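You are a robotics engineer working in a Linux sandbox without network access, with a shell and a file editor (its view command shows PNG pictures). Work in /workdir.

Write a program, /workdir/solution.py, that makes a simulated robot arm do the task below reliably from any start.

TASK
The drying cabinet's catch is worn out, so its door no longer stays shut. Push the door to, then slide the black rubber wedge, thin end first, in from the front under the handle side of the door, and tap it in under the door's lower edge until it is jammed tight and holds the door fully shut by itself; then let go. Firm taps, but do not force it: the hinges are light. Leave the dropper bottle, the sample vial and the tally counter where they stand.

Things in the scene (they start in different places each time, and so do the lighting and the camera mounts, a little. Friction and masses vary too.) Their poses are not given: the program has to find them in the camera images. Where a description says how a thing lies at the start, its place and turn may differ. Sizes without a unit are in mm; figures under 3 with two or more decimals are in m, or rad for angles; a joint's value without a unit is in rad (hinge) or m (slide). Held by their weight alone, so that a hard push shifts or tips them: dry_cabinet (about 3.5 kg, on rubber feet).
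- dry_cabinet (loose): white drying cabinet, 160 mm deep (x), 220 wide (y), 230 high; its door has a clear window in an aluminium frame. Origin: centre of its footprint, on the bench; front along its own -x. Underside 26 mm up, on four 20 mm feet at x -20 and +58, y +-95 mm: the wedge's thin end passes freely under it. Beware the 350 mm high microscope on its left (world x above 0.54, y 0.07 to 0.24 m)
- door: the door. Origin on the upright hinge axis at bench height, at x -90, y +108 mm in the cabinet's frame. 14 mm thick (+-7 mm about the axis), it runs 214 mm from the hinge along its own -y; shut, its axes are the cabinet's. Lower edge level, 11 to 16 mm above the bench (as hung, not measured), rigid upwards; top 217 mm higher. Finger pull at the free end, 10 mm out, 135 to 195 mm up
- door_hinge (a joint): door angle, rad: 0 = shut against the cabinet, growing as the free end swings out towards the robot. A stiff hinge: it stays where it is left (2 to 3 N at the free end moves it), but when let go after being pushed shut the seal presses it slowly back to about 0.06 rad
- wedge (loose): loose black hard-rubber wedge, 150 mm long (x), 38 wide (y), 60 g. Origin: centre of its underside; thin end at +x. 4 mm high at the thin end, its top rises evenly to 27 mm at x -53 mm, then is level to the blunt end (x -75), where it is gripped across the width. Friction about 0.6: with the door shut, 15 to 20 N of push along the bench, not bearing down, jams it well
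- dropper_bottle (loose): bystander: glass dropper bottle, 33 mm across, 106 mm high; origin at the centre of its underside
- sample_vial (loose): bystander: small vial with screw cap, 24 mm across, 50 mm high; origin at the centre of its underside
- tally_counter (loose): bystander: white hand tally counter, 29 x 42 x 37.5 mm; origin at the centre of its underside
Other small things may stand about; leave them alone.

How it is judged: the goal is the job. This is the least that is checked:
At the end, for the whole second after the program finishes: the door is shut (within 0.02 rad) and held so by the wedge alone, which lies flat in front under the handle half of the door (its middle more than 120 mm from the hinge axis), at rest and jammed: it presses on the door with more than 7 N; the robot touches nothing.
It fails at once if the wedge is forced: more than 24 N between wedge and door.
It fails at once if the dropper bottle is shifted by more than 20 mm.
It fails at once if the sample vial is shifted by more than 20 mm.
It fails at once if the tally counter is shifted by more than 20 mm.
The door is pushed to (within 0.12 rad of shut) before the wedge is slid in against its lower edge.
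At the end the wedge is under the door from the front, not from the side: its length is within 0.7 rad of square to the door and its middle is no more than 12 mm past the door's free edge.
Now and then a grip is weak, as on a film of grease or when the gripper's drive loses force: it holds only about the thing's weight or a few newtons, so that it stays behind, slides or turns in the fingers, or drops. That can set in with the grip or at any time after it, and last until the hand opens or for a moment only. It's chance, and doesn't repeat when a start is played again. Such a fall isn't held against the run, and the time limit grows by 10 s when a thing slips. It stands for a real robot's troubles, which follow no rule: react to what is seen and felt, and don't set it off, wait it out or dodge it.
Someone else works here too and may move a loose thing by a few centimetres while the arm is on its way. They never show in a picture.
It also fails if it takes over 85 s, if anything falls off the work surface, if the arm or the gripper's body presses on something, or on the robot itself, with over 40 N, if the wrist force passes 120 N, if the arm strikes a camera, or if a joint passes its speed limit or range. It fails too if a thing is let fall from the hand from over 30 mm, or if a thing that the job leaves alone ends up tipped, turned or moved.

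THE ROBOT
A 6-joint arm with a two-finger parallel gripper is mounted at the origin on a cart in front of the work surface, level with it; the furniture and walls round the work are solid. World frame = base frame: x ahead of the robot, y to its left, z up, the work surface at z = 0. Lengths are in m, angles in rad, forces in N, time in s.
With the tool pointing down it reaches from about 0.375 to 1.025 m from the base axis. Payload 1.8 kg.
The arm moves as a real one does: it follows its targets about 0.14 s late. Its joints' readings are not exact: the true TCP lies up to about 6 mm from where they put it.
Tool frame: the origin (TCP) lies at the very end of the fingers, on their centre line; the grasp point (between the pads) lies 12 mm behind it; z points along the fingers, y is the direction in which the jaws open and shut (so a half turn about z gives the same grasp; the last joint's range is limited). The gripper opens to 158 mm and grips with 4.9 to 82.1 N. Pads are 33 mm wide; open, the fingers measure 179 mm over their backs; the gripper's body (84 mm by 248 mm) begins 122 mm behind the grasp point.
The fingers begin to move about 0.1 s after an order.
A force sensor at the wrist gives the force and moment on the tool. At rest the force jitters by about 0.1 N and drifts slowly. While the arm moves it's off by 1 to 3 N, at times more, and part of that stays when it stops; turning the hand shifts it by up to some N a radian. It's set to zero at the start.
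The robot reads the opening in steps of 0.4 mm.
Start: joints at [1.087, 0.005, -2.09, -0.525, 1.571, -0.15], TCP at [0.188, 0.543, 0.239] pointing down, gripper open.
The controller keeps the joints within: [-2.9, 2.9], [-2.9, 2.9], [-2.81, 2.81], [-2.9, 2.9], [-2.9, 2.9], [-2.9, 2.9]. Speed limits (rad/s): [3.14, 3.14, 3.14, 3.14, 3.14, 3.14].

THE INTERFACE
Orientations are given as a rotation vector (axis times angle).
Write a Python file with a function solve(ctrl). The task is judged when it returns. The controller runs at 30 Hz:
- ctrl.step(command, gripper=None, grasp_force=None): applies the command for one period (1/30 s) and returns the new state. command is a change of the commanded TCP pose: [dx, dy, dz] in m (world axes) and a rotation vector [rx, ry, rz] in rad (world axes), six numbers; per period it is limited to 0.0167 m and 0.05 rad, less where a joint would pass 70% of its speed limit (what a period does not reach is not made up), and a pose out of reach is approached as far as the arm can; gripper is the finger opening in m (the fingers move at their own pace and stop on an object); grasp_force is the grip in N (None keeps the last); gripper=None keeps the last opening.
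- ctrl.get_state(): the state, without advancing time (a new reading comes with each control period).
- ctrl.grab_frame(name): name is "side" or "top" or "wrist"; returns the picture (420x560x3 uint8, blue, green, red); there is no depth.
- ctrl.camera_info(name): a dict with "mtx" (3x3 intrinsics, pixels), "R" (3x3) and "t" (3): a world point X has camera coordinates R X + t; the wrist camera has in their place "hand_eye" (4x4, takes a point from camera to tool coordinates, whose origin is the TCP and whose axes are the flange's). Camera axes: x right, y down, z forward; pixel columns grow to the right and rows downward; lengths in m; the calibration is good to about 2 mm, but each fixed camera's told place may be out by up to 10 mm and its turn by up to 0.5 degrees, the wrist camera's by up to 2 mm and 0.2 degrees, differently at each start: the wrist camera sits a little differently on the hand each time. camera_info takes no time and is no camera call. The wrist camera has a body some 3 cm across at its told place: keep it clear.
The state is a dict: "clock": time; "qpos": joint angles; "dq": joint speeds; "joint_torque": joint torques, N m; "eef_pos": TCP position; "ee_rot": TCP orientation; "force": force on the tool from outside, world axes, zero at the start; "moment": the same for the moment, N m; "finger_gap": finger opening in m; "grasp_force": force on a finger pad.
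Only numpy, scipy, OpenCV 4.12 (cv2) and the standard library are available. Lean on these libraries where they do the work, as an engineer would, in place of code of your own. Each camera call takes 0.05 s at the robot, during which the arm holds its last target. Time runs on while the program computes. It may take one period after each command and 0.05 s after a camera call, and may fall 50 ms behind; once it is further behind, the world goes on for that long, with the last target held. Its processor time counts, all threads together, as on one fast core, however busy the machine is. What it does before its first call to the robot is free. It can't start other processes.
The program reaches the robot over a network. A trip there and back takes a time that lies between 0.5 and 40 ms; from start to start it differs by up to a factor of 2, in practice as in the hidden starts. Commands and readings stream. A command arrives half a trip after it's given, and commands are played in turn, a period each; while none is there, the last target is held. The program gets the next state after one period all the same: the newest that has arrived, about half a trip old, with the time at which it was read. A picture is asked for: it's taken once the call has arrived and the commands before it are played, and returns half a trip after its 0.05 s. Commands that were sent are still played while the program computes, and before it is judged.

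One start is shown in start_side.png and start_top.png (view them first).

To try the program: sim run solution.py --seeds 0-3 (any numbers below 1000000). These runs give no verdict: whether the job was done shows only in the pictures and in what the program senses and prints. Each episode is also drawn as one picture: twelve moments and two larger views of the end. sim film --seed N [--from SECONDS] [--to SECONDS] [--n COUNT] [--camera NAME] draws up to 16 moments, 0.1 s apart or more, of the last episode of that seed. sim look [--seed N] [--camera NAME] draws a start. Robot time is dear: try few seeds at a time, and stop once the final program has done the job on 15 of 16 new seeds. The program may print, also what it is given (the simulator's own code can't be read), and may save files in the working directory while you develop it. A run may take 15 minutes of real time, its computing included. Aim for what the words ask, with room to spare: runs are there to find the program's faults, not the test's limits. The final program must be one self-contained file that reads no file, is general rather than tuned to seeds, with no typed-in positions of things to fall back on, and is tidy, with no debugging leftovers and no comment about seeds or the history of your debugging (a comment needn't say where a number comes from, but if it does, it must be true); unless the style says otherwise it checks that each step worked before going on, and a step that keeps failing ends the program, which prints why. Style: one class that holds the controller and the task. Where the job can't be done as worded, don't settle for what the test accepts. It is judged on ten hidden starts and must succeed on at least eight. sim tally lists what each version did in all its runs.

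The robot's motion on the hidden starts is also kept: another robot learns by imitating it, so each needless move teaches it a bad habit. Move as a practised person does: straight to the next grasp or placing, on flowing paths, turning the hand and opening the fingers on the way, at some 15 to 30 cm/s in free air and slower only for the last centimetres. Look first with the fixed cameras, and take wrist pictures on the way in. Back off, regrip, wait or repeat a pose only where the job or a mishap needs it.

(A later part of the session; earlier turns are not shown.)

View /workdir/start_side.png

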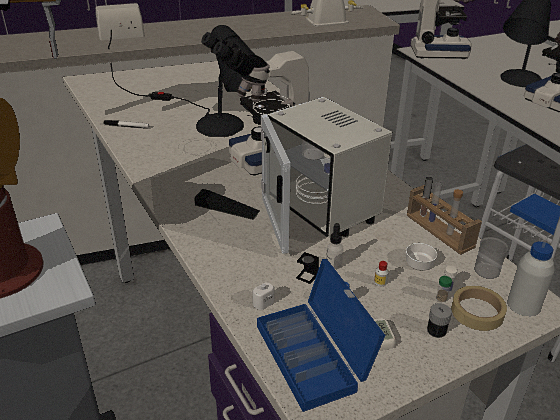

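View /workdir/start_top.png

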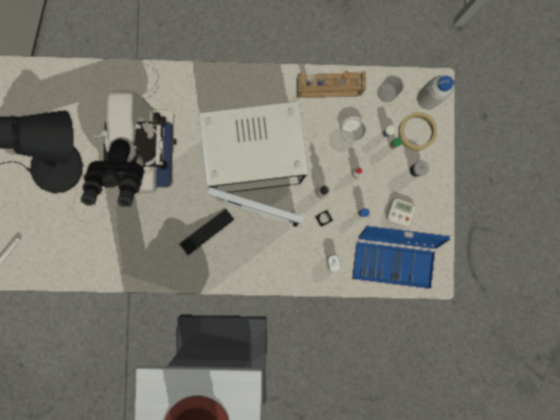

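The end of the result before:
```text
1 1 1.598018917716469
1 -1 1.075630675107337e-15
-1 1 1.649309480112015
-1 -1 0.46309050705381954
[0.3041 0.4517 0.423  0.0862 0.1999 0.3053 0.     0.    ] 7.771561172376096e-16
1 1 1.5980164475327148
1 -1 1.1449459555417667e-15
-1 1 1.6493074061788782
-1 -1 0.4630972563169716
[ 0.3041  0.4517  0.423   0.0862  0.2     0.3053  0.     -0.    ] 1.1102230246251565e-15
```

```bash
cd /workdir; cat > meas.py <<'E'
import pickle,numpy as np,cv2
def bp(I,uv,z):
    C=-I['R'].T@I['t'];d=I['R'].T@np.linalg.solve(I['mtx'],[*uv,1]);return (C+d*(z-C[2])/d[2])
def pr(I,X):
    c=(X@I['R'].T+I['t'])@I['mtx'].T;return c[...,:2]/c[...,2:]
outs=[]
for s,ox,cs in ((0,0,[(131,99),(293,123),(276,243),(114,218)]),(1,400,[(519,100),(681,75),(698,193),(537,217)]),(3,1200,[(1282,48),(1442,42),(1446,159),(1286,164)])):
    d=pickle.load(open(f'd/s{s}.pkl','rb'));I=d['top_i']
    P=np.array([bp(I,((u-ox+.5)/1.6-.5+130,(v+.5)/1.6-.5+70),.23) for u,v in cs])
    c=P.mean(0);e=P[0]-P[1]+P[3]-P[2];yaw=np.arctan2(-e[0],e[1]);print(c,yaw,np.linalg.norm(P-np.roll(P,1,0),axis=1))
    g=(np.arange(600)-300)*.0005;Y,X=np.meshgrid(-g,-g)
    W=np.stack([c[0]+np.cos(yaw)*X-np.sin(yaw)*Y,c[1]+np.sin(yaw)*X+np.cos(yaw)*Y,0*X+.23],-1)
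    col=[]
    for cam in('top','side'):
        uv=pr(d[cam+'_i'],W).astype('f4');a=cv2.remap(d[cam],uv[...,0],uv[...,1],cv2.INTER_CUBIC)
        if cam=='top':
            gr=a.mean(2);p=gr[200:280].mean(0)
            print('y',[ (300-i)*.5 for i in range(200,400) if p[i]==p[i-8:i+9].min() and p[i]<p[200]-15])
            q=gr[:,230:370].mean(1);th=(q[150:170].mean()+q[220:260].mean())/2;k=np.nonzero(q[160:340]<th)[0]+160;print('x',(300-k[[0,-1]])*.5)
        cv2.rectangle(a,(80,140),(520,460),(0,0,255),1);col.append(a)
    outs.append(np.vstack(col))
cv2.imwrite('pics/T.png',np.hstack(outs))
E
python3 meas.py
```

View /workdir/pics/T.png

```text
[ 0.63678971 -0.12516274  0.23      ] -0.15093611871988002 [0.16110319 0.21907811 0.16214902 0.21732123]
y [31.5, 19.0, 7.0, -5.0, -17.0, -29.0]
x [56.  5.]
[ 0.63572452 -0.14636489  0.23      ] 0.13244407624902985 [0.15680147 0.21702762 0.15819734 0.21436822]
y [31.5, 19.0, 7.5, -4.5, -16.5, -28.5]
x [55.  6.]
[ 0.71224098 -0.09043893  0.23      ] 0.02212322614222054 [0.15877837 0.21804491 0.16016457 0.21659992]
y [31.5, 19.0, 7.0, -5.0, -17.0, -29.0]
x [56.   6.5]
```

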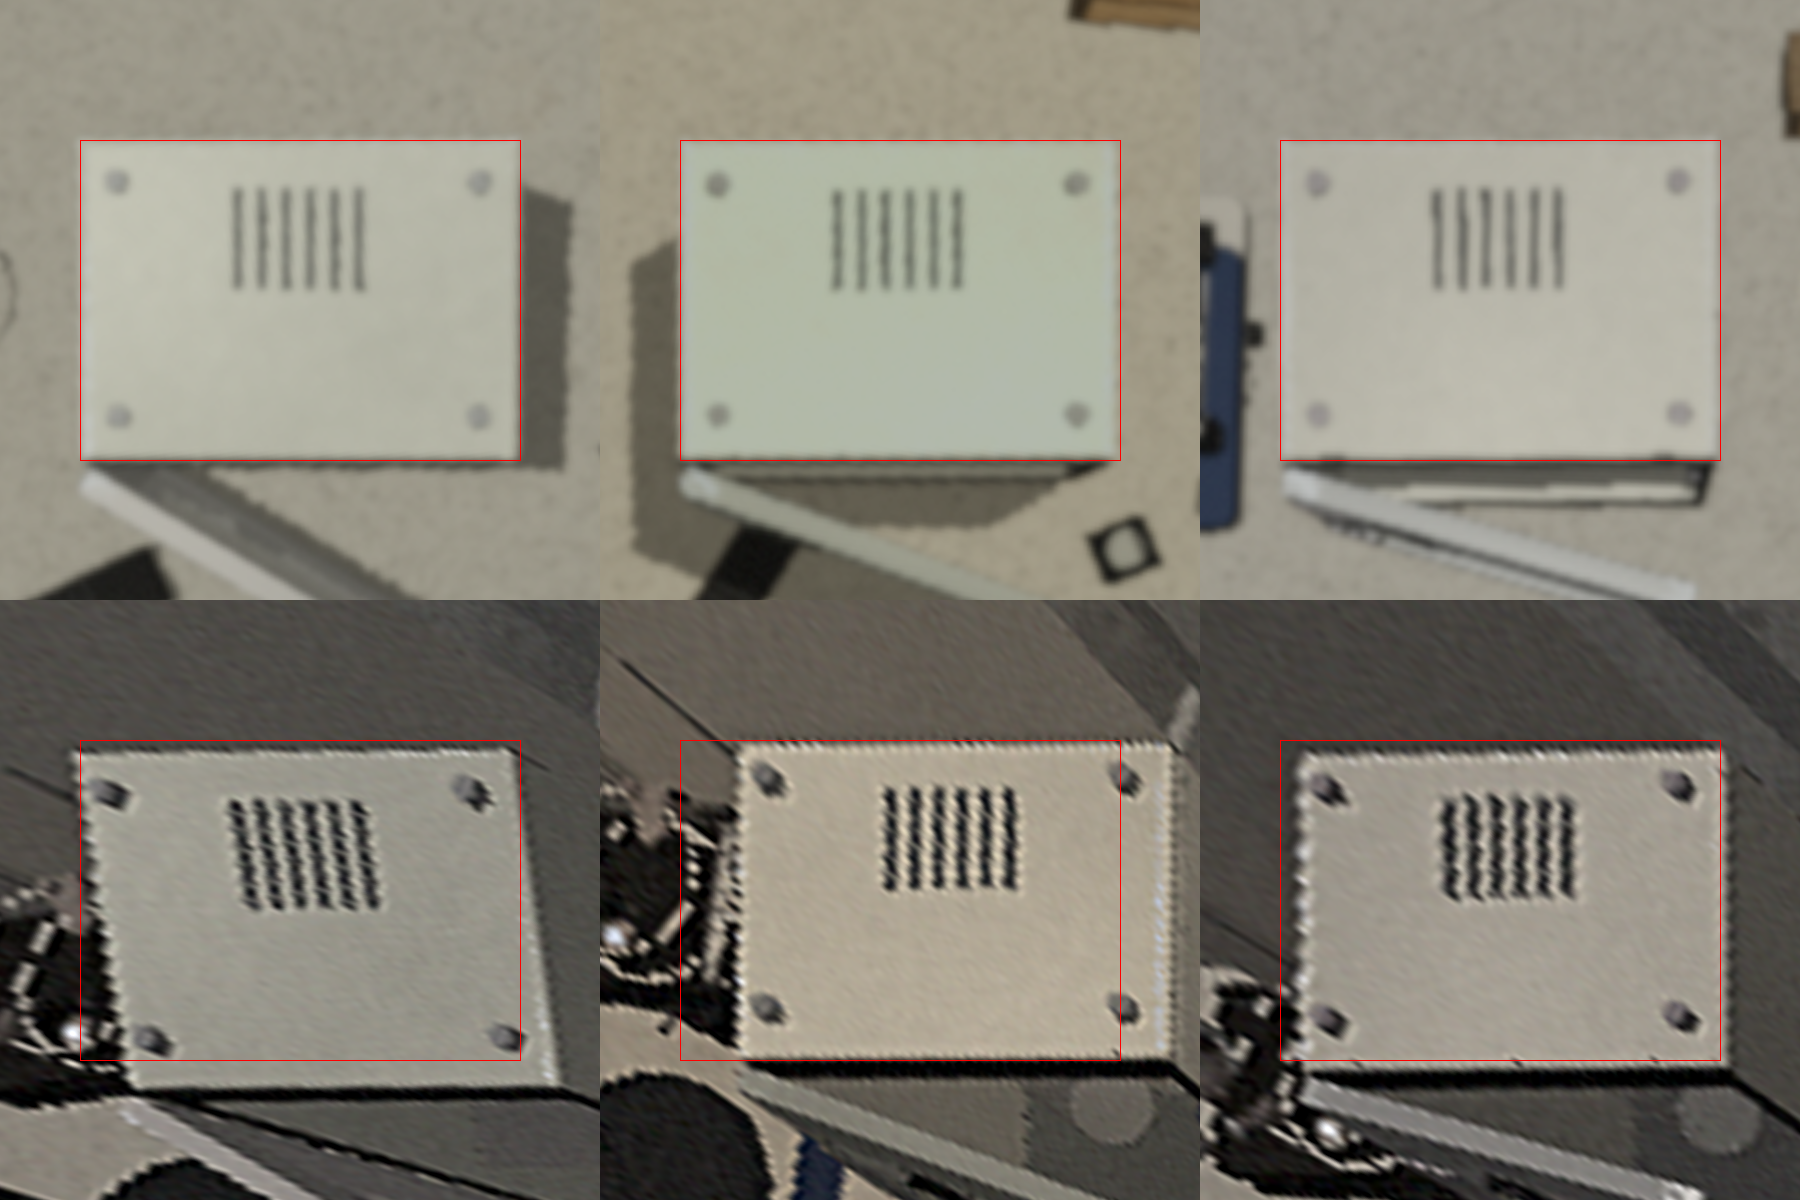

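```bash
cd /workdir; sim film --seed 0 --n 8 --camera side; sim film --seed 49 --n 8 --camera side
```

```text
picture: /workdir/pics/part_0_0.png
picture: /workdir/pics/part_1_49.png
```

View /workdir/pics/part_0_0.png

View /workdir/pics/part_1_49.png

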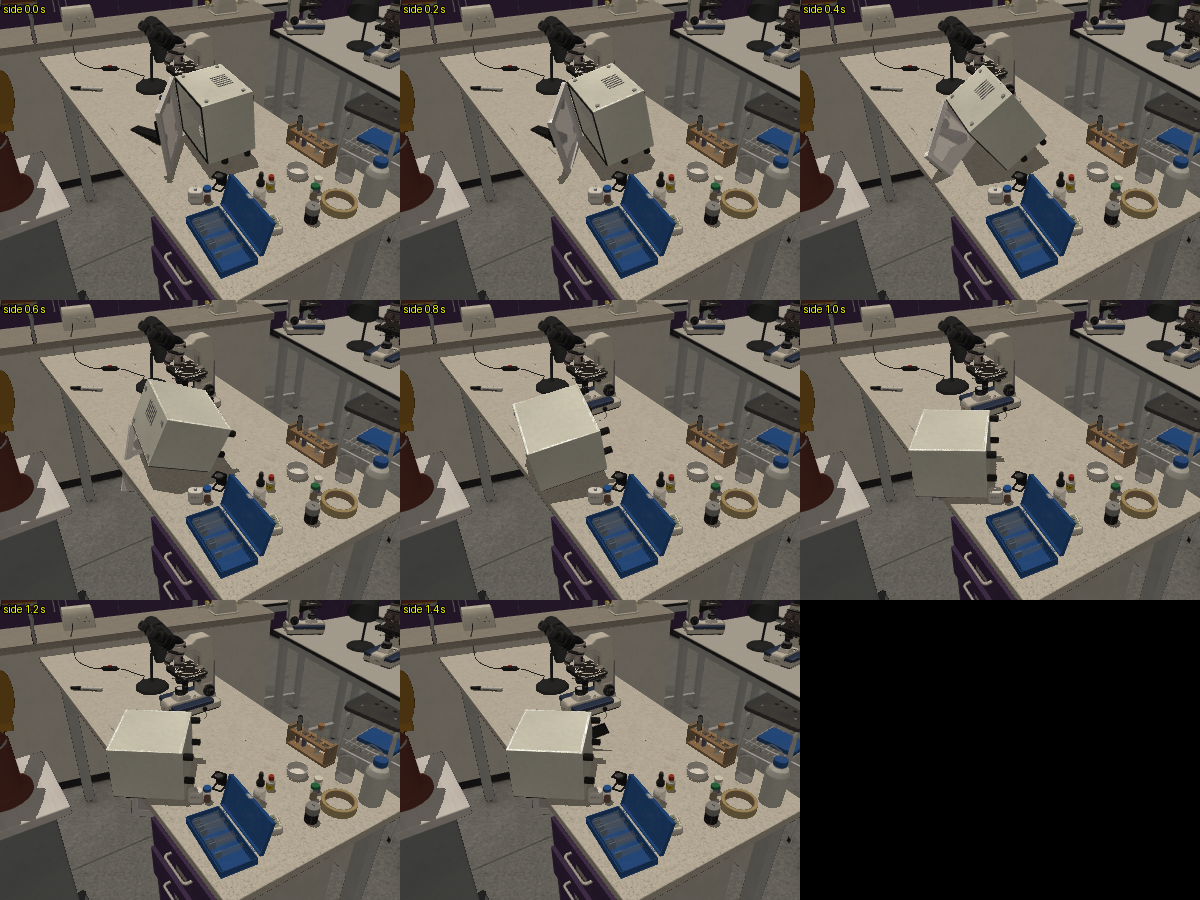

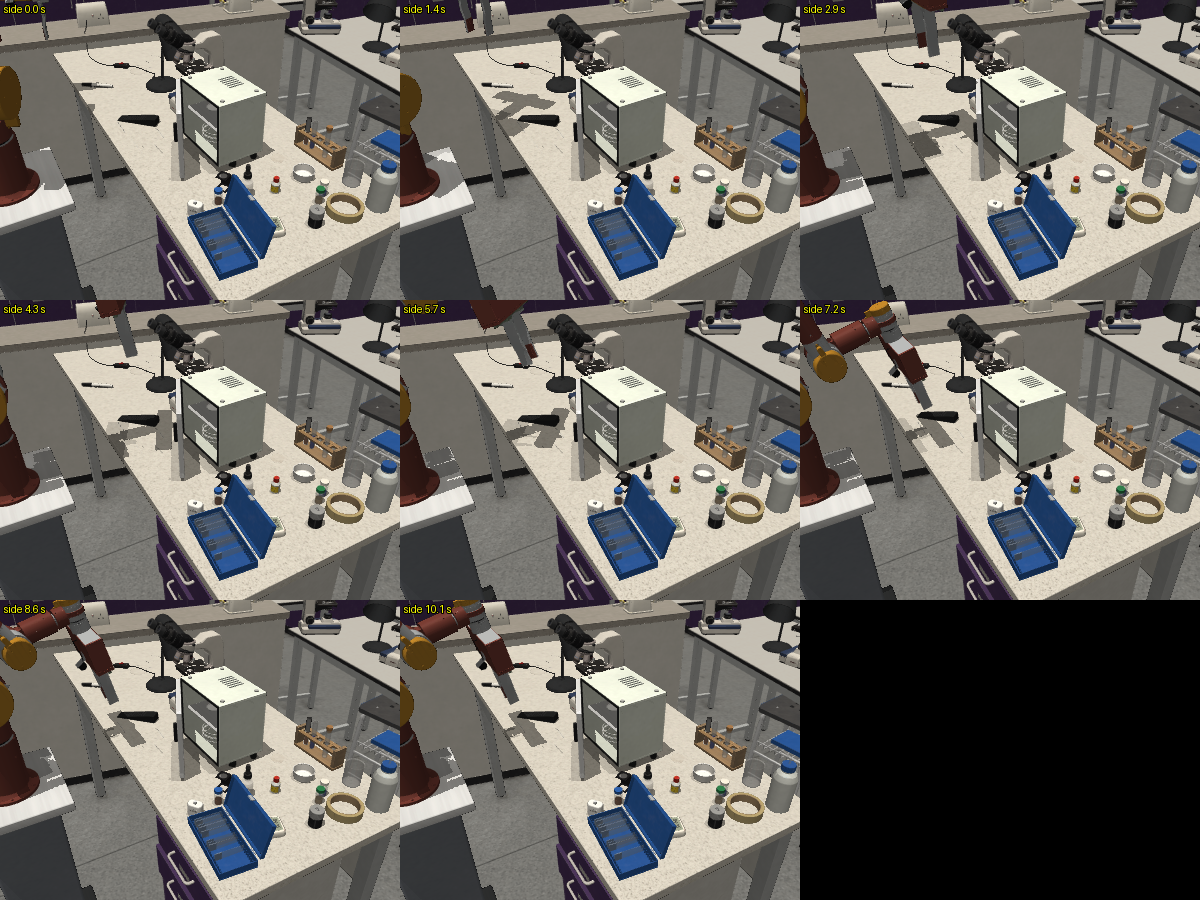

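```bash
cd /workdir; cat > vis.py <<'E'
from collections import namedtuple

import cv2
import numpy as np
from scipy.optimize import least_squares
from scipy.spatial.transform import Rotation

cv2.setNumThreads(1)

# Cabinet and door, in their own frames (m).
CABINET_TOP = 0.230
CABINET_BOX = ((-0.083, -0.110, 0.026), (0.080, 0.110, CABINET_TOP))
HINGE = np.array([-0.090, 0.108])
DOOR_FACE = -0.097                    # outer face of the shut door, in the cabinet's frame
DOOR_BOX = ((-0.007, -0.214, 0.011), (0.007, 0.0, 0.233))
PULL_BOX = ((-0.018, -0.210, 0.135), (-0.007, -0.190, 0.195))
VENT_X, VENT_Y = (0.005, 0.055), np.linspace(-0.030, 0.030, 6)

# Wedge: the corners of its side profile (x, z), on both sides.
WEDGE_WIDTH = 0.038
WEDGE = np.array([(x, y, z) for y in (-0.019, 0.019) for x, z in
                  ((-0.075, 0), (0.075, 0), (0.075, 0.004), (-0.053, 0.027), (-0.075, 0.027))])

View = namedtuple("View", "grey matrix centre hand_mask")


def wrap(angle):
    return (angle + np.pi) % (2 * np.pi) - np.pi


def to_world(pose, points):
    """Points (2D or 3D) from the frame of a planar pose (x, y, yaw) to the world."""
    out = np.array(points, float)
    c, s = np.cos(pose[2]), np.sin(pose[2])
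    out[..., :2] = out[..., :2] @ np.array([[c, s], [-s, c]]) + pose[:2]
    return out


def to_local(pose, points):
    out = np.array(points, float)
    c, s = np.cos(pose[2]), np.sin(pose[2])
    out[..., :2] = (out[..., :2] - pose[:2]) @ np.array([[c, -s], [s, c]])
    return out


def door_pose(cabinet, angle):
    return np.r_[to_world(cabinet, HINGE), cabinet[2] - angle]


def project(view, points):
    pixels = points @ view.matrix[:, :3].T + view.matrix[:, 3]
    return pixels[..., :2] / np.maximum(pixels[..., 2:], 1e-3)


def sample(image, pixels):
    grid = np.asarray(pixels, np.float32).reshape(-1, pixels.shape[-2], 2)
    values = cv2.remap(image, grid, None, cv2.INTER_LINEAR, borderMode=cv2.BORDER_REPLICATE)
    return values.reshape(pixels.shape[:-1])


def plane_grid(pose, xs, ys, z):
    """World points of a level grid in a planar frame: x along the columns, y along the rows."""
    return to_world(pose, np.stack([*np.meshgrid(xs, ys), np.full((len(ys), len(xs)), z)], -1))


def visible(view, points, cabinet, door_angle):
    """Which points are in the picture, and hidden neither by the hand nor the cabinet or door."""
    pixels = project(view, points)
    seen = np.all((pixels > 3) & (pixels < np.array(view.grey.shape[::-1]) - 4), -1)
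    if view.hand_mask is not None:
        seen &= sample(view.hand_mask, pixels) == 0
    for pose, box in ((cabinet, CABINET_BOX), (door_pose(cabinet, door_angle), DOOR_BOX)):
        start = to_local(pose, points)
        ray = to_local(pose, view.centre) - start + 1e-9
        near = (np.array(box[0]) - (0.004, 0.004, 0) - start) / ray
        far = (np.array(box[1]) + (0.004, 0.004, 0) - start) / ray
        seen &= np.maximum(np.minimum(near, far).max(-1), 0) > np.maximum(near, far).min(-1)
    return seen


def find_cabinet(view, around, reach, yaws):
    """Pose of the cabinet from the vent slots in its top, and the match quality (0 to 1)."""
    cell, half = 0.002, 26
    vent_centre = np.array([np.mean(VENT_X), 0.0])
    fine = (np.arange(4 * (2 * half + 1)) - 4 * half - 1.5) * cell / 4
    slots = np.outer(np.abs(fine[:, None] - VENT_Y).min(1) < 0.002, np.abs(fine) < np.ptp(VENT_X) / 2)
    pattern = cv2.resize(1 - slots.astype(np.float32), (2 * half + 1,) * 2, interpolation=cv2.INTER_AREA)
    pattern = cv2.GaussianBlur(pattern, (0, 0), 0.8)
    axis = np.arange(-reach - half * cell, reach + half * cell, cell)
    origin = np.r_[to_world(around, vent_centre), around[2]]
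    top = sample(view.grey, project(view, plane_grid(origin, axis, axis, CABINET_TOP)))
    matches = []
    for yaw in yaws:
        turn = cv2.getRotationMatrix2D((half, half), -np.degrees(yaw), 1)
        turned = cv2.warpAffine(pattern, turn, pattern.shape, borderValue=1)
        _, quality, _, corner = cv2.minMaxLoc(cv2.matchTemplate(top, turned, cv2.TM_CCOEFF_NORMED))
        turn[:, 2] += corner
        matches.append((quality, turn.astype(np.float32)))
    warp = max(matches, key=lambda match: match[0])[1]
    try:
        quality, warp = cv2.findTransformECC(pattern, top, warp, cv2.MOTION_EUCLIDEAN, (3, 20, 1e-4), None, 1)
    except cv2.error:
        return around, 0.0
    vents = np.r_[to_world(origin, axis[0] + cell * (warp @ (half, half, 1))),
                  origin[2] + np.arctan2(warp[1, 0], warp[0, 0])]
    return np.r_[to_world(vents, -vent_centre), vents[2]], quality


def door_evidence(view, cabinet, angles):
    """For each door angle, how well the door's bright top bar and black pull fit the picture."""
    bar = plane_grid((0, 0, 0), (-0.011, -0.004, 0.004, 0.011), np.linspace(-0.205, -0.06, 24), CABINET_TOP)
    pull = np.array([[(x, -0.2, z) for x in (-0.013, -0.024, 0.0)] for z in np.linspace(0.145, 0.19, 8)])
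    poses = [door_pose(cabinet, angle) for angle in angles]
    shade = np.log(view.grey + 10)
    on_bar = sample(shade, project(view, np.array([to_world(pose, bar) for pose in poses])))
    on_pull = sample(shade, project(view, np.array([to_world(pose, pull) for pose in poses])))
    edges = np.clip(on_bar[..., 1:3] - on_bar[..., ::3], -0.05, 0.2).mean(1)
    black = np.clip(on_pull[..., 1:].min(-1) - on_pull[..., 0], 0, 0.6).mean(1)
    return edges.sum(1) + edges.min(1) + 0.4 * black


def find_wedge(view, cabinet, door_angle):
    """Rough pose of the wedge (either end first): the best black bar on the bench."""
    cell, half = 0.004, 23
    xs, ys = np.arange(-0.48, 0.12, cell), np.arange(-0.30, 0.50, cell)
    bench = plane_grid(cabinet, xs, ys, 0.014)
    grey = sample(view.grey, project(view, bench))
    seen = visible(view, bench, cabinet, door_angle)
    level = np.percentile(grey[seen], 80)
    black = np.clip((0.45 - grey / level) / 0.1, -1, 1).astype(np.float32)
    black = np.where(seen, (black + 1) / 2, 0)
    grid = plane_grid((0, 0, 0), *[np.arange(-half, half + 1) * cell] * 2, 0)
    matches = []
    for yaw in np.arange(-np.pi / 2, np.pi / 2, np.pi / 20):
        x, y, _ = np.abs(np.moveaxis(to_local((0, 0, yaw), grid), -1, 0))
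        inside = (x < 0.075) & (y < 0.018)
        rim = (x < 0.092) & (y < 0.042) & ((x > 0.080) | (y > 0.026))
        kernel = (inside / inside.sum() - 1.5 * rim / rim.sum()).astype(np.float32)
        _, quality, _, (col, row) = cv2.minMaxLoc(cv2.filter2D(black, -1, kernel))
        matches.append((quality, np.r_[bench[row, col, :2], cabinet[2] + yaw]))
    quality, pose = max(matches, key=lambda match: match[0])
    return pose, quality


def fit_wedge(view, pose, cabinet, door_angle, ranges, lift=0.0):
    """Fit the wedge's outline to the picture. Returns its pose and the share of the outline that fits."""
    shape = WEDGE + (0, 0, lift)
    pose, share = np.array(pose, float), 0.0
    shade = np.log(view.grey + 10)
    for reach in ranges:
        corners = project(view, to_world(pose, shape))
        hull = cv2.convexHull(corners.astype(np.float32), returnPoints=False).ravel()
        points, normals = [], []
        for a, b in zip(hull, np.roll(hull, -1)):
            dx, dy = corners[b] - corners[a]
            count = int(np.hypot(dx, dy) / np.ptp(corners, axis=0).max() * 36)
            points += [shape[a] + (shape[b] - shape[a]) * (k + 0.5) / count for k in range(count)]
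            normals += [np.array([dy, -dx]) / np.hypot(dx, dy)] * count
        points, normals = np.array(points), np.array(normals)
        seen = visible(view, to_world(pose, points), cabinet, door_angle)
        if seen.sum() < 15:
            return pose, 0.0
        points, normals = points[seen], normals[seen]
        scale = view.matrix[:2, :3] @ np.cross(view.matrix[2, :3], (1, 0, 0))
        depth = view.matrix[2] @ np.r_[pose[:2], lift, 1]
        focal = np.linalg.norm(np.cross(view.matrix[0, :3], view.matrix[2, :3]))
        span = max(reach * focal / depth, 2.5)
        offsets = np.arange(-span - 1, span + 1.5, 0.5)
        pixels = project(view, to_world(pose, points))
        profile = sample(shade, pixels[:, None] + normals[:, None] * offsets[:, None])
        profile = np.minimum(profile, np.percentile(profile, 90) - 0.55)
        rise = profile[:, 4:] - profile[:, :-4]
        best = (rise * (1 - 0.3 * np.abs(offsets[2:-2]) / span)).argmax(1)
        edges = pixels + normals * offsets[2:-2][best, None]
        clear = rise[np.arange(len(best)), best] > 0.12

        def misfit(p):
            return np.sum((project(view, to_world(p, points)) - edges) * normals, 1)

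        prior = pose.copy()
        pose = least_squares(lambda p: np.r_[misfit(p) * clear, (p - prior) * (30, 30, 2)], pose, loss="soft_l1",
                             x_scale=(0.01, 0.01, 0.1), max_nfev=6).x
        share = np.mean(clear * np.exp(-misfit(pose) ** 2 / 2))
    return pose, share
E
cat > tv.py <<'E'
import pickle,sys,time,os
from vis import *
np.set_printoptions(precision=3,suppress=True,linewidth=200)
def mk(img,I):
    return View(cv2.cvtColor(img,cv2.COLOR_BGR2GRAY).astype('f4'),I['mtx']@np.c_[I['R'],I['t']],-I['R'].T@I['t'],None)
def draw(img,v,cab,ang,w,k=1):
    def poly(P,c): cv2.polylines(img,[((project(v,P)+.5)*k*16-8).astype('i4')],True,c,1,cv2.LINE_AA,4)
    poly(to_world(cab,[(-.08,-.11,.23),(.08,-.11,.23),(.08,.11,.23),(-.08,.11,.23)]),(0,0,255))
    poly(to_world(door_pose(cab,ang),[(-.007,0,.23),(-.007,-.214,.23),(.007,-.214,.23),(.007,0,.23)]),(0,255,0))
    if w is not None:
        W=to_world(w,WEDGE);poly(W[:5],(0,255,255));poly(W[5:],(0,255,255));poly(W[[3,4,9,8]],(255,0,255))
if __name__=='__main__':
  d0=pickle.load(open('d/s3.pkl','rb'));T=[];res={}
  for s in range(58):
    if s<10: d=pickle.load(open(f'd/s{s}.pkl','rb'))
    else: d=dict(d0,top=cv2.imread(f'L/t{s}.png'),side=cv2.imread(f'L/s{s}.png'))
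    t0=time.process_time()
    top=mk(d['top'],d['top_i']);side=mk(d['side'],d['side_i'])
    c1,q1=find_cabinet(top,np.array([.68,-.12,0]),.16,np.arange(-.32,.33,.08))
    c2,q2=find_cabinet(side,c1,.06 if s<10 else .15,[-.08,0,.08])
    A=np.arange(0,1,.015);e1=door_evidence(top,c1,A);e2=door_evidence(side,c2,A);ang=A[(e1+e2).argmax()]
    w,qw=find_wedge(top,c1,ang)
    w1,s1=fit_wedge(top,w,c1,ang,(.012,.005))
    w2=w1+np.r_[c2[:2]-c1[:2],0]
    f=[fit_wedge(side,w2+(0,0,k),c2,ang,(.02,.01,.005)) for k in(0,np.pi)]
    k=int(f[1][1]>f[0][1]);w1[2]=wrap(w1[2]+k*np.pi)
    res[s]=(c1,ang,w1,q1,q2)
    print(s,c1,'%.2f %.2f'%(q1,q2),c2-c1,'door %.2f %.2f %.2f'%(A[e1.argmax()],A[e2.argmax()],ang),w1,'%.2f %.2f | %.2f %.2f'%(qw,s1,f[0][1],f[1][1]),'t %.2f'%(time.process_time()-t0))
    a=cv2.resize(d['top'],None,fx=1.5,fy=1.5);draw(a,top,c1,ang,w1,1.5)
    b=cv2.resize(d['side'],None,fx=1.5,fy=1.5);draw(b,side,c2,ang,f[k][0],1.5)
    a=np.hstack([a[150:450,190:520],b[130:430,240:570]]);cv2.putText(a,str(s),(5,20),0,.7,(0,0,255),2);T.append(a)
  pickle.dump(res,open('d/res.pkl','wb'))
  T+=[T[0]*0]*2
  for k in range(4): cv2.imwrite(f'pics/T{k}.png',np.vstack([np.hstack(T[i:i+3]) for i in range(15*k,15*k+15,3)]))
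E
for s in $(seq 10 57); do [ -f L/s$s.png ] && continue; p=$(sim look --seed $s --camera side | awk '{print $2}'); mv $p L/s$s.png; done; python3 tv.py
```

```text
0 [ 0.636 -0.124 -0.15 ] 0.93 0.86 [-0.009 -0.006  0.131] door 0.53 0.57 0.53 [0.495 0.053 1.864] 0.90 0.36 | 0.49 0.84 t 0.13
1 [ 0.634 -0.145  0.135] 0.94 0.88 [ 0.002 -0.026 -0.004] door 0.36 0.33 0.33 [ 0.468 -0.067 -0.414] 0.78 0.55 | 0.82 0.62 t 0.12
2 [ 0.709 -0.159 -0.125] 0.95 0.89 [0.001 0.017 0.012] door 0.45 0.45 0.45 [ 0.53  -0.143 -1.397] 0.68 0.59 | 0.92 0.53 t 0.11
3 [ 0.712 -0.09   0.028] 0.92 0.84 [-0.007 -0.005  0.006] door 0.28 0.26 0.27 [ 0.44  -0.007 -0.915] 0.90 0.36 | 0.77 0.50 t 0.12
4 [ 0.705 -0.11  -0.134] 0.98 0.85 [-0.003 -0.009  0.009] door 0.45 0.43 0.45 [ 0.425 -0.095 -1.177] 0.88 0.32 | 0.87 0.45 t 0.12
5 [ 0.69  -0.123 -0.071] 0.98 0.88 [0.002 0.014 0.012] door 0.27 0.26 0.27 [ 0.439 -0.142 -1.356] 0.88 0.43 | 0.87 0.50 t 0.12
6 [ 0.689 -0.108 -0.03 ] 0.98 0.90 [0.015 0.019 0.054] door 0.60 0.63 0.63 [ 0.517 -0.032 -0.537] 0.67 0.43 | 0.89 0.63 t 0.11
7 [ 0.675 -0.133 -0.079] 0.97 0.87 [-0.009  0.009  0.006] door 0.36 0.33 0.34 [ 0.506 -0.043  0.543] 0.91 0.38 | 0.88 0.54 t 0.11
8 [ 0.601 -0.091  0.085] 0.98 0.91 [-0.004 -0.012  0.002] door 0.55 0.54 0.55 [0.693 0.099 0.026] 0.65 0.50 | 0.00 0.00 t 0.09
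9 [ 0.658 -0.15   0.08 ] 0.98 0.88 [-0.027 -0.003  0.009] door 0.49 0.46 0.48 [0.444 0.087 2.079] 0.89 0.42 | 0.36 0.93 t 0.12
10 [ 0.705 -0.126 -0.088] 0.94 0.90 [ 0.005 -0.038 -0.024] door 0.43 0.43 0.43 [ 0.496 -0.02   0.826] 0.79 0.27 | 0.92 0.54 t 0.12
11 [ 0.669 -0.135  0.039] 0.95 0.71 [-0.001 -0.037  0.025] door 0.38 0.32 0.34 [0.469 0.051 1.686] 0.92 0.58 | 0.45 0.64 t 0.12
12 [ 0.655 -0.154 -0.139] 0.96 0.78 [-0.033 -0.03   0.069] door 0.38 0.33 0.34 [ 0.428 -0.128  2.456] 0.86 0.43 | 0.47 0.74 t 0.12
13 [ 0.683 -0.182 -0.07 ] 0.93 0.74 [-0.047 -0.013  0.056] door 0.28 0.27 0.28 [ 0.41  -0.207  1.413] 0.86 0.50 | 0.64 0.56 t 0.12
14 [ 0.653 -0.128  0.122] 0.92 0.91 [ 0.006  0.    -0.01 ] door 0.46 0.49 0.48 [ 0.412  0.066 -0.602] 0.93 0.59 | 0.90 0.52 t 0.12
15 [ 0.708 -0.1   -0.145] 0.97 0.75 [-0.044 -0.017  0.07 ] door 0.03 0.43 0.45 [ 0.451 -0.04  -0.566] 0.76 0.46 | 0.44 0.31 t 0.12
16 [ 0.628 -0.134 -0.056] 0.97 0.87 [0.027 0.032 0.014] door 0.46 0.49 0.46 [0.447 0.081 3.061] 0.95 0.34 | 0.53 0.93 t 0.12
17 [ 0.647 -0.148 -0.029] 0.95 0.91 [0.009 0.005 0.015] door 0.34 0.34 0.34 [0.481 0.089 1.449] 0.87 0.55 | 0.82 0.55 t 0.12
18 [ 0.616 -0.098 -0.124] 0.92 0.82 [-0.     0.006  0.192] door 0.58 0.66 0.57 [ 0.683  0.082 -0.109] 0.61 0.37 | 0.00 0.00 t 0.10
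19 [ 0.686 -0.182 -0.123] 0.95 0.90 [-0.001 -0.018  0.03 ] door 0.36 0.36 0.36 [0.517 0.008 2.328] 0.79 0.33 | 0.55 0.77 t 0.12
20 [ 0.664 -0.129  0.086] 0.92 0.82 [-0.027 -0.031  0.037] door 0.46 0.48 0.46 [0.441 0.133 2.785] 0.97 0.52 | 0.52 0.60 t 0.12
21 [ 0.6   -0.134 -0.162] 0.97 0.82 [ 0.013 -0.047  0.078] door 0.46 0.46 0.46 [ 0.418 -0.112  0.022] 0.63 0.59 | 0.79 0.55 t 0.11
22 [ 0.681 -0.123  0.026] 0.98 0.75 [ 0.016 -0.022  0.043] door 0.38 0.38 0.38 [0.515 0.141 1.913] 0.89 0.35 | 0.46 0.70 t 0.08
23 [ 0.638 -0.134  0.029] 0.95 0.91 [ 0.005 -0.018  0.035] door 0.51 0.53 0.51 [0.441 0.082 2.699] 0.97 0.49 | 0.60 0.88 t 0.08
24 [ 0.669 -0.145 -0.011] 0.97 0.79 [-0.039 -0.03   0.054] door 0.46 0.43 0.43 [ 0.446 -0.103  2.446] 0.91 0.58 | 0.56 0.85 t 0.08
25 [ 0.618 -0.126 -0.065] 0.94 0.90 [0.009 0.017 0.11 ] door 0.26 0.30 0.26 [0.477 0.079 2.691] 0.83 0.42 | 0.50 0.94 t 0.08
26 [ 0.65  -0.134  0.125] 0.95 0.63 [-0.018 -0.074 -0.012] door 0.28 0.22 0.28 [ 0.42   0.028 -1.416] 0.91 0.44 | 0.30 0.22 t 0.09
27 [ 0.536 -0.102 -0.054] 0.85 0.42 [-0.106  0.05  -0.065] door 0.33 0.40 0.30 [ 0.07   0.027 -1.517] 0.59 0.16 | 0.00 0.00 t 0.07
28 [ 0.715 -0.072 -0.129] 0.96 0.89 [-0.    -0.035  0.008] door 0.27 0.27 0.27 [ 0.483 -0.016 -2.571] 0.92 0.65 | 0.43 0.85 t 0.10
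29 [ 0.679 -0.099 -0.085] 0.95 0.91 [0.02  0.023 0.042] door 0.30 0.33 0.33 [ 0.418  0.008 -1.435] 0.87 0.41 | 0.92 0.49 t 0.11
30 [ 0.714 -0.097 -0.003] 0.96 0.78 [-0.033  0.024  0.122] door 0.53 0.55 0.54 [ 0.483 -0.107  0.389] 0.88 0.61 | 0.67 0.42 t 0.12
31 [ 0.695 -0.155 -0.022] 0.97 0.79 [-0.007 -0.022  0.033] door 0.49 0.46 0.46 [ 0.407 -0.108  0.911] 0.92 0.52 | 0.74 0.54 t 0.12
32 [ 0.627 -0.135 -0.066] 0.97 0.92 [-0.001  0.019  0.098] door 0.49 0.54 0.54 [ 0.447  0.104 -1.063] 0.91 0.46 | 0.80 0.41 t 0.09
33 [ 0.646 -0.159  0.122] 0.98 0.92 [0.033 0.032 0.016] door 0.39 0.42 0.40 [ 0.416 -0.03  -2.661] 0.93 0.50 | 0.53 0.90 t 0.09
34 [ 0.699 -0.095  0.063] 0.97 0.91 [-0.019  0.011  0.052] door 0.43 0.46 0.45 [ 0.498  0.005 -2.4  ] 0.68 0.51 | 0.49 0.93 t 0.09
35 [ 0.587 -0.136  0.09 ] 0.96 0.92 [-0.013 -0.009  0.047] door 0.34 0.34 0.34 [ 0.685  0.106 -0.014] 0.56 0.41 | 0.00 0.00 t 0.07
36 [ 0.641 -0.15  -0.035] 0.97 0.82 [-0.008 -0.001  0.026] door 0.49 0.48 0.49 [0.417 0.051 0.507] 0.90 0.39 | 0.74 0.52 t 0.09
37 [ 0.688 -0.112  0.03 ] 0.97 0.77 [-0.032 -0.012  0.05 ] door 0.36 0.32 0.33 [ 0.528 -0.099 -0.213] 0.68 0.53 | 0.85 0.62 t 0.11
38 [ 0.772 -0.27   0.027] 0.59 0.33 [-0.068 -0.035 -0.033] door 0.89 0.04 0.06 [0.451 0.027 1.311] 0.65 0.35 | 0.33 0.30 t 0.12
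39 [ 0.675 -0.174  0.086] 0.97 0.90 [-0.003  0.038  0.146] door 0.53 0.66 0.66 [ 0.452 -0.027 -0.556] 0.90 0.37 | 0.91 0.53 t 0.11
40 [ 0.67  -0.1   -0.097] 0.95 0.74 [-0.038 -0.006  0.101] door 0.30 0.26 0.27 [ 0.502 -0.031 -1.632] 0.89 0.52 | 0.61 0.53 t 0.11
41 [ 0.615 -0.116  0.087] 0.95 0.39 [-0.134  0.09   0.214] door 0.49 0.93 0.49 [ 0.441 -0.025 -2.772] 0.87 0.46 | 0.07 0.11 t 0.09
42 [ 0.677 -0.078  0.015] 0.96 0.87 [ 0.003 -0.023  0.062] door 0.27 0.26 0.27 [ 0.406 -0.049 -2.832] 0.86 0.43 | 0.49 0.80 t 0.09
43 [ 0.656 -0.162  0.112] 0.97 0.88 [-0.008  0.017  0.049] door 0.45 0.48 0.46 [ 0.421 -0.101  2.367] 0.87 0.45 | 0.56 0.74 t 0.11
44 [ 0.583 -0.1    0.139] 0.95 0.71 [-0.03  -0.027  0.08 ] door 0.32 0.28 0.30 [0.684 0.092 0.033] 0.80 0.47 | 0.00 0.00 t 0.09
45 [ 0.596 -0.136  0.094] 0.96 0.89 [ 0.01  -0.018  0.029] door 0.43 0.43 0.43 [0.489 0.058 2.587] 0.94 0.51 | 0.54 0.90 t 0.11
46 [ 0.799 -0.27   0.047] 0.60 0.31 [-0.138 -0.066 -0.048] door 0.87 0.34 0.87 [0.459 0.066 2.844] 0.94 0.47 | 0.06 0.10 t 0.09
47 [ 0.795 -0.266  0.072] 0.60 0.33 [-0.129 -0.085 -0.099] door 0.90 0.20 0.90 [0.474 0.046 0.68 ] 0.83 0.49 | 0.15 0.09 t 0.09
48 [ 0.683 -0.097 -0.026] 0.95 0.89 [0.028 0.022 0.01 ] door 0.48 0.53 0.49 [ 0.41  -0.141  2.051] 0.92 0.44 | 0.52 0.87 t 0.09
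49 [ 0.626 -0.154 -0.006] 0.90 0.92 [0.027 0.019 0.079] door 0.46 0.53 0.46 [0.464 0.154 2.306] 0.90 0.43 | 0.52 0.82 t 0.09
50 [ 0.65  -0.158 -0.106] 0.93 0.90 [-0.018  0.008  0.094] door 0.32 0.36 0.33 [ 0.477  0.046 -0.283] 0.96 0.54 | 0.83 0.53 t 0.09
51 [ 0.705 -0.132 -0.116] 0.97 0.65 [-0.051 -0.051  0.063] door 0.53 0.49 0.49 [0.484 0.012 2.438] 0.91 0.46 | 0.52 0.58 t 0.09
52 [ 0.686 -0.137 -0.151] 0.96 0.91 [ 0.007 -0.006  0.044] door 0.43 0.48 0.46 [ 0.443 -0.158 -2.166] 0.92 0.49 | 0.76 0.92 t 0.09
53 [ 0.675 -0.126  0.104] 0.94 0.92 [-0.006  0.041  0.118] door 0.28 0.36 0.34 [ 0.511  0.098 -1.8  ] 0.92 0.55 | 0.61 0.85 t 0.09
54 [ 0.651 -0.16   0.011] 0.97 0.84 [-0.008 -0.001  0.038] door 0.28 0.26 0.27 [ 0.447 -0.134 -0.401] 0.54 0.35 | 0.67 0.44 t 0.09
55 [ 0.694 -0.16  -0.05 ] 0.96 0.93 [ 0.    -0.014  0.026] door 0.46 0.49 0.48 [ 0.504  0.054 -0.612] 0.93 0.53 | 0.93 0.53 t 0.09
56 [ 0.682 -0.09   0.078] 0.93 0.87 [-0.021 -0.026  0.065] door 0.43 0.46 0.43 [0.462 0.028 1.553] 0.93 0.55 | 0.73 0.52 t 0.09
57 [ 0.65  -0.191 -0.059] 0.97 0.76 [-0.023  0.007  0.068] door 0.38 0.36 0.38 [ 0.444  0.017 -3.048] 0.95 0.54 | 0.54 0.64 t 0.09
```

View /workdir/pics/T0.png

View /workdir/pics/T3.png

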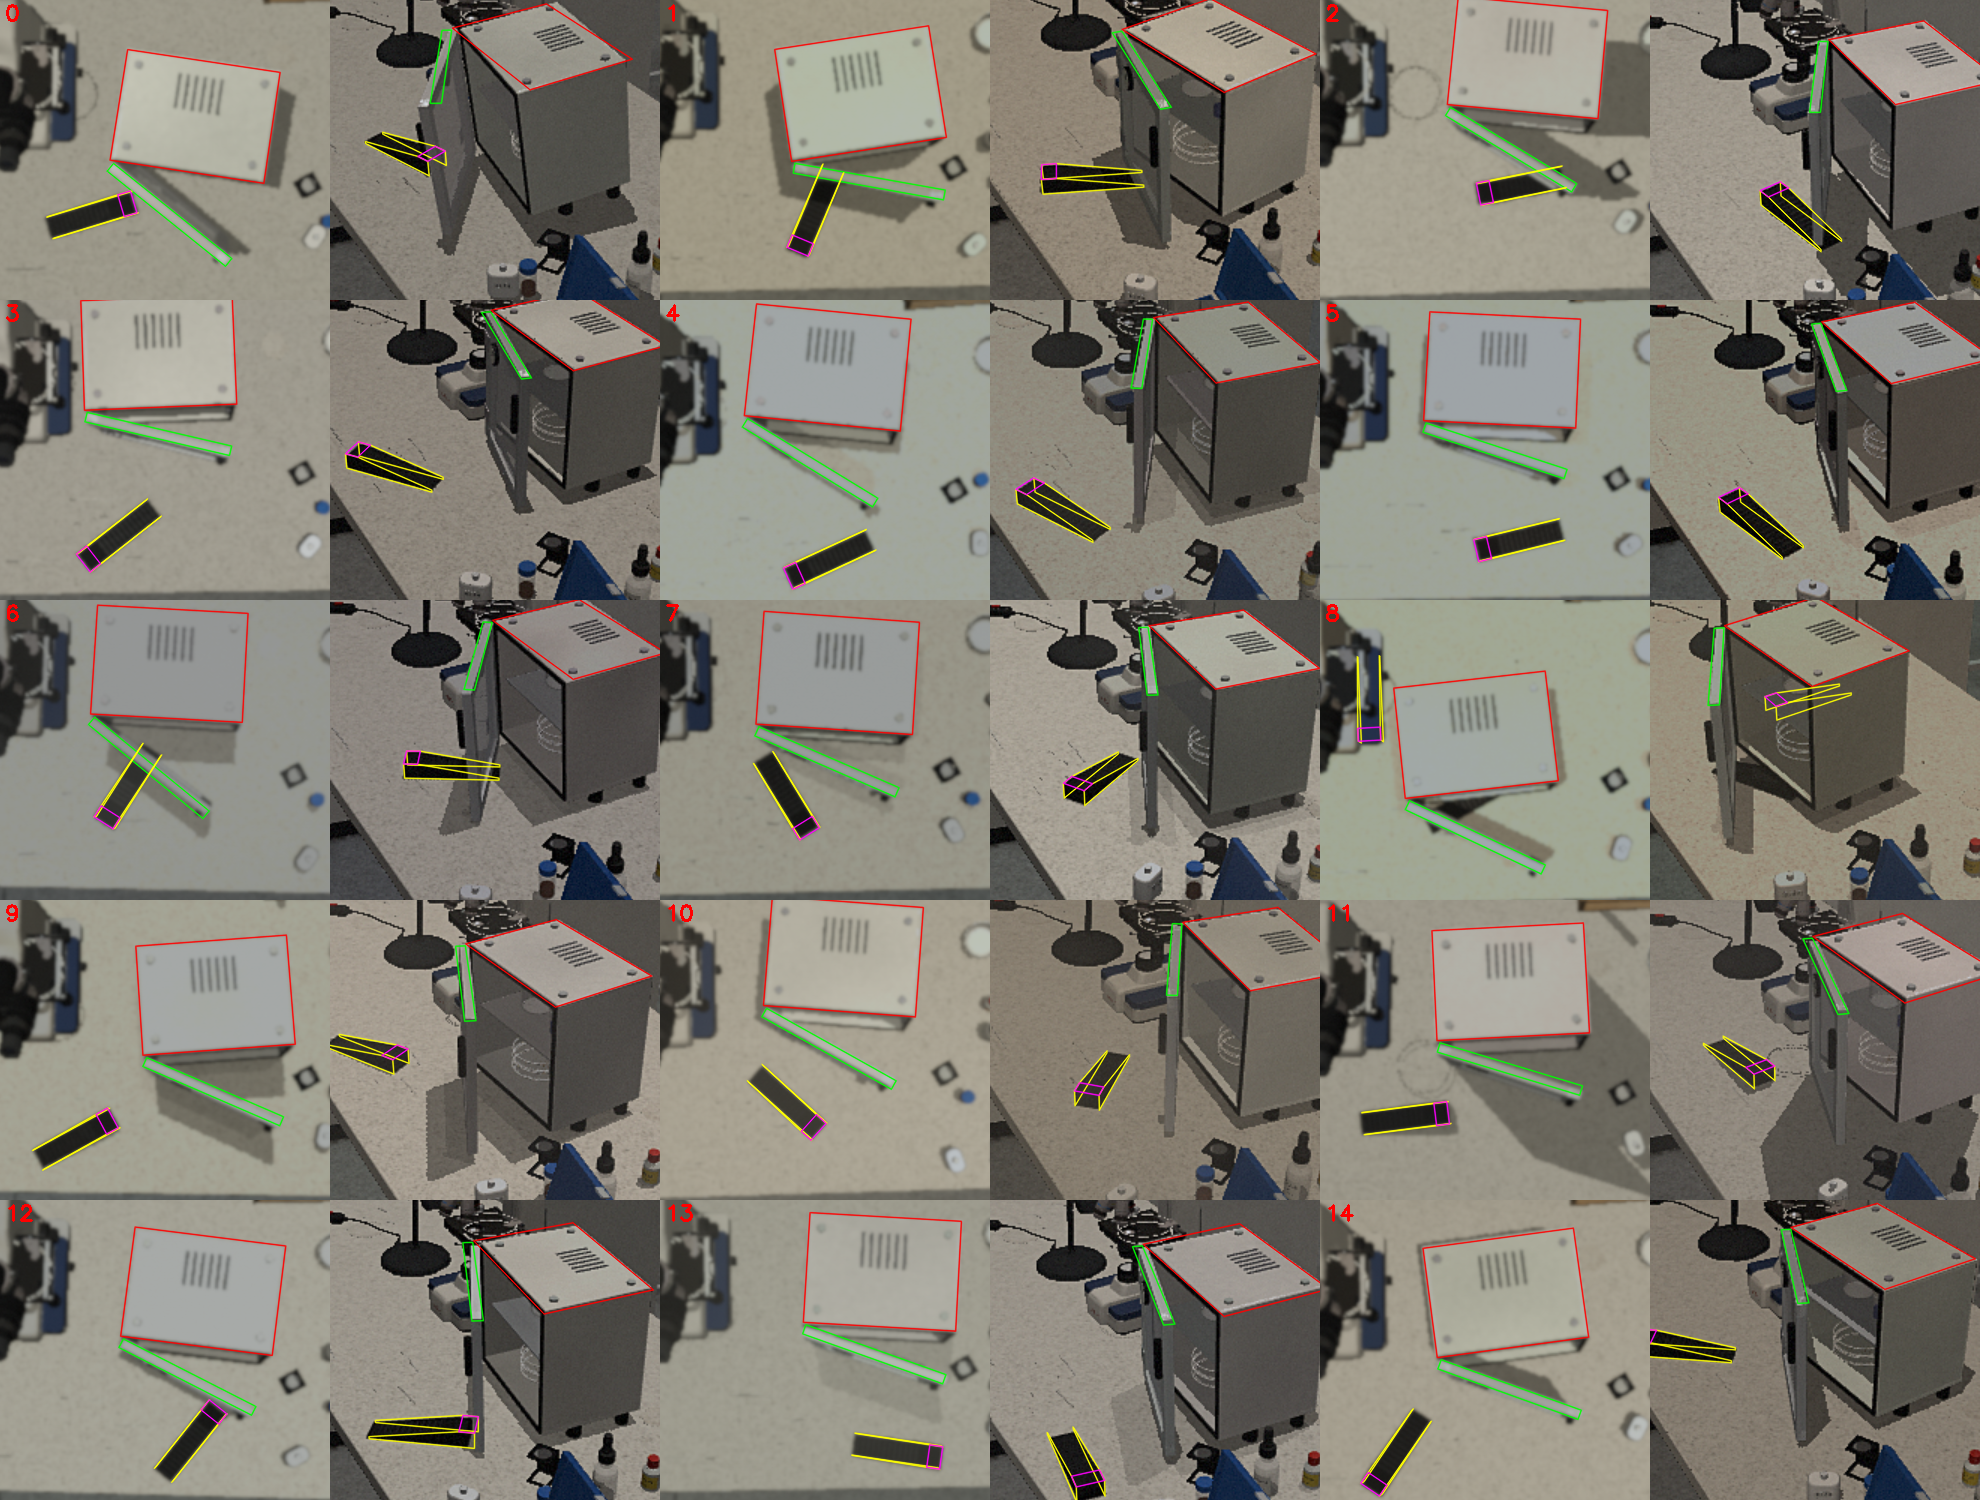

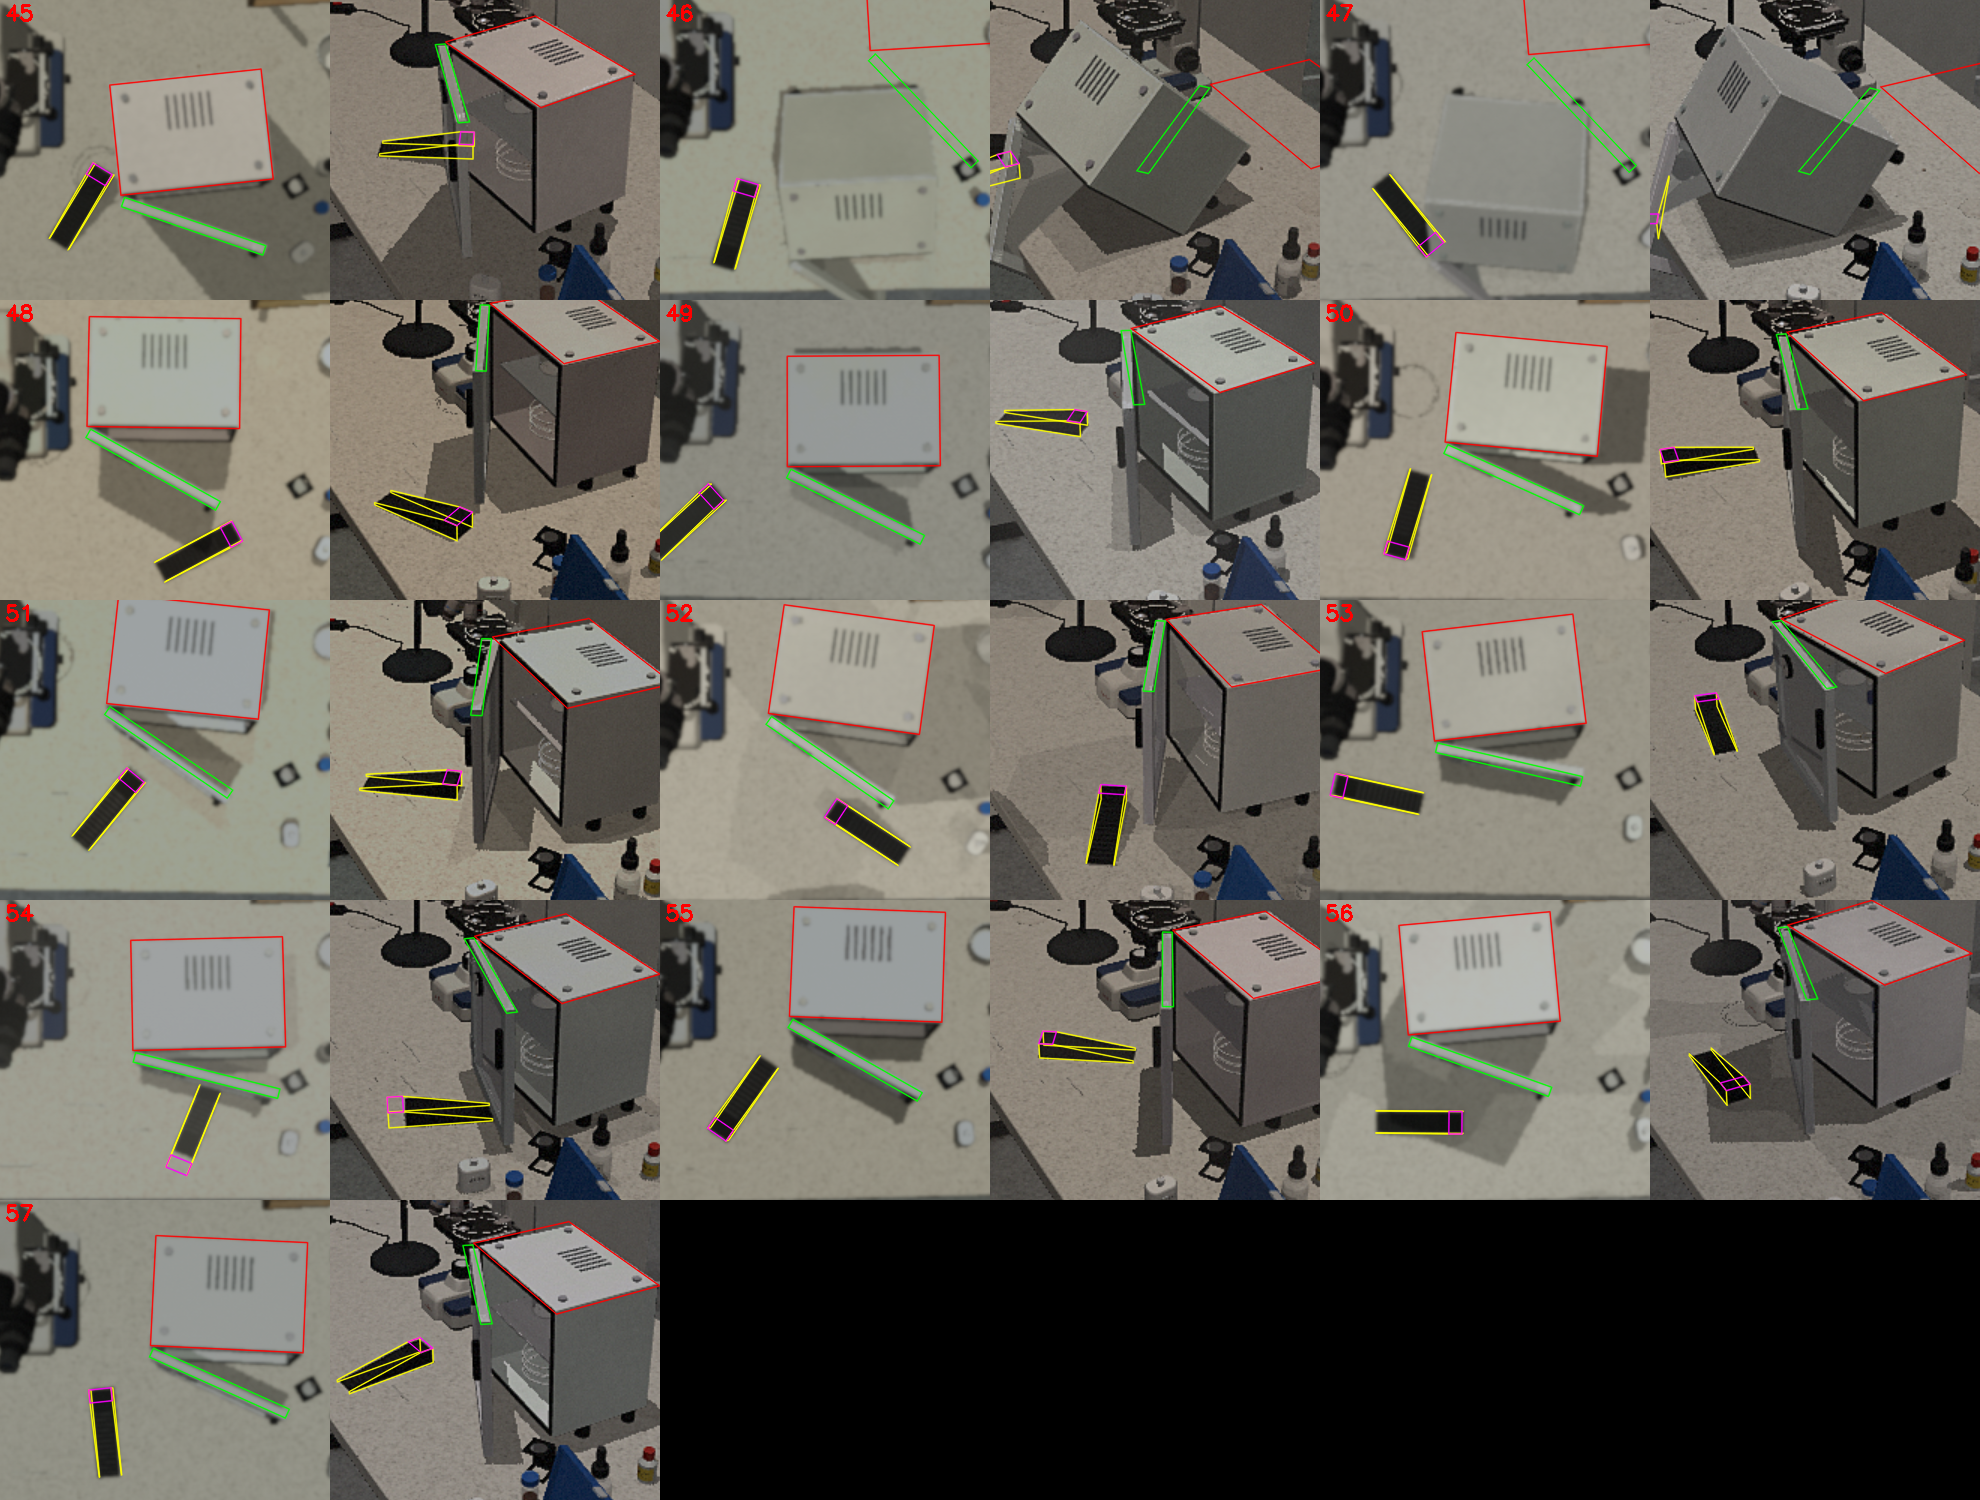

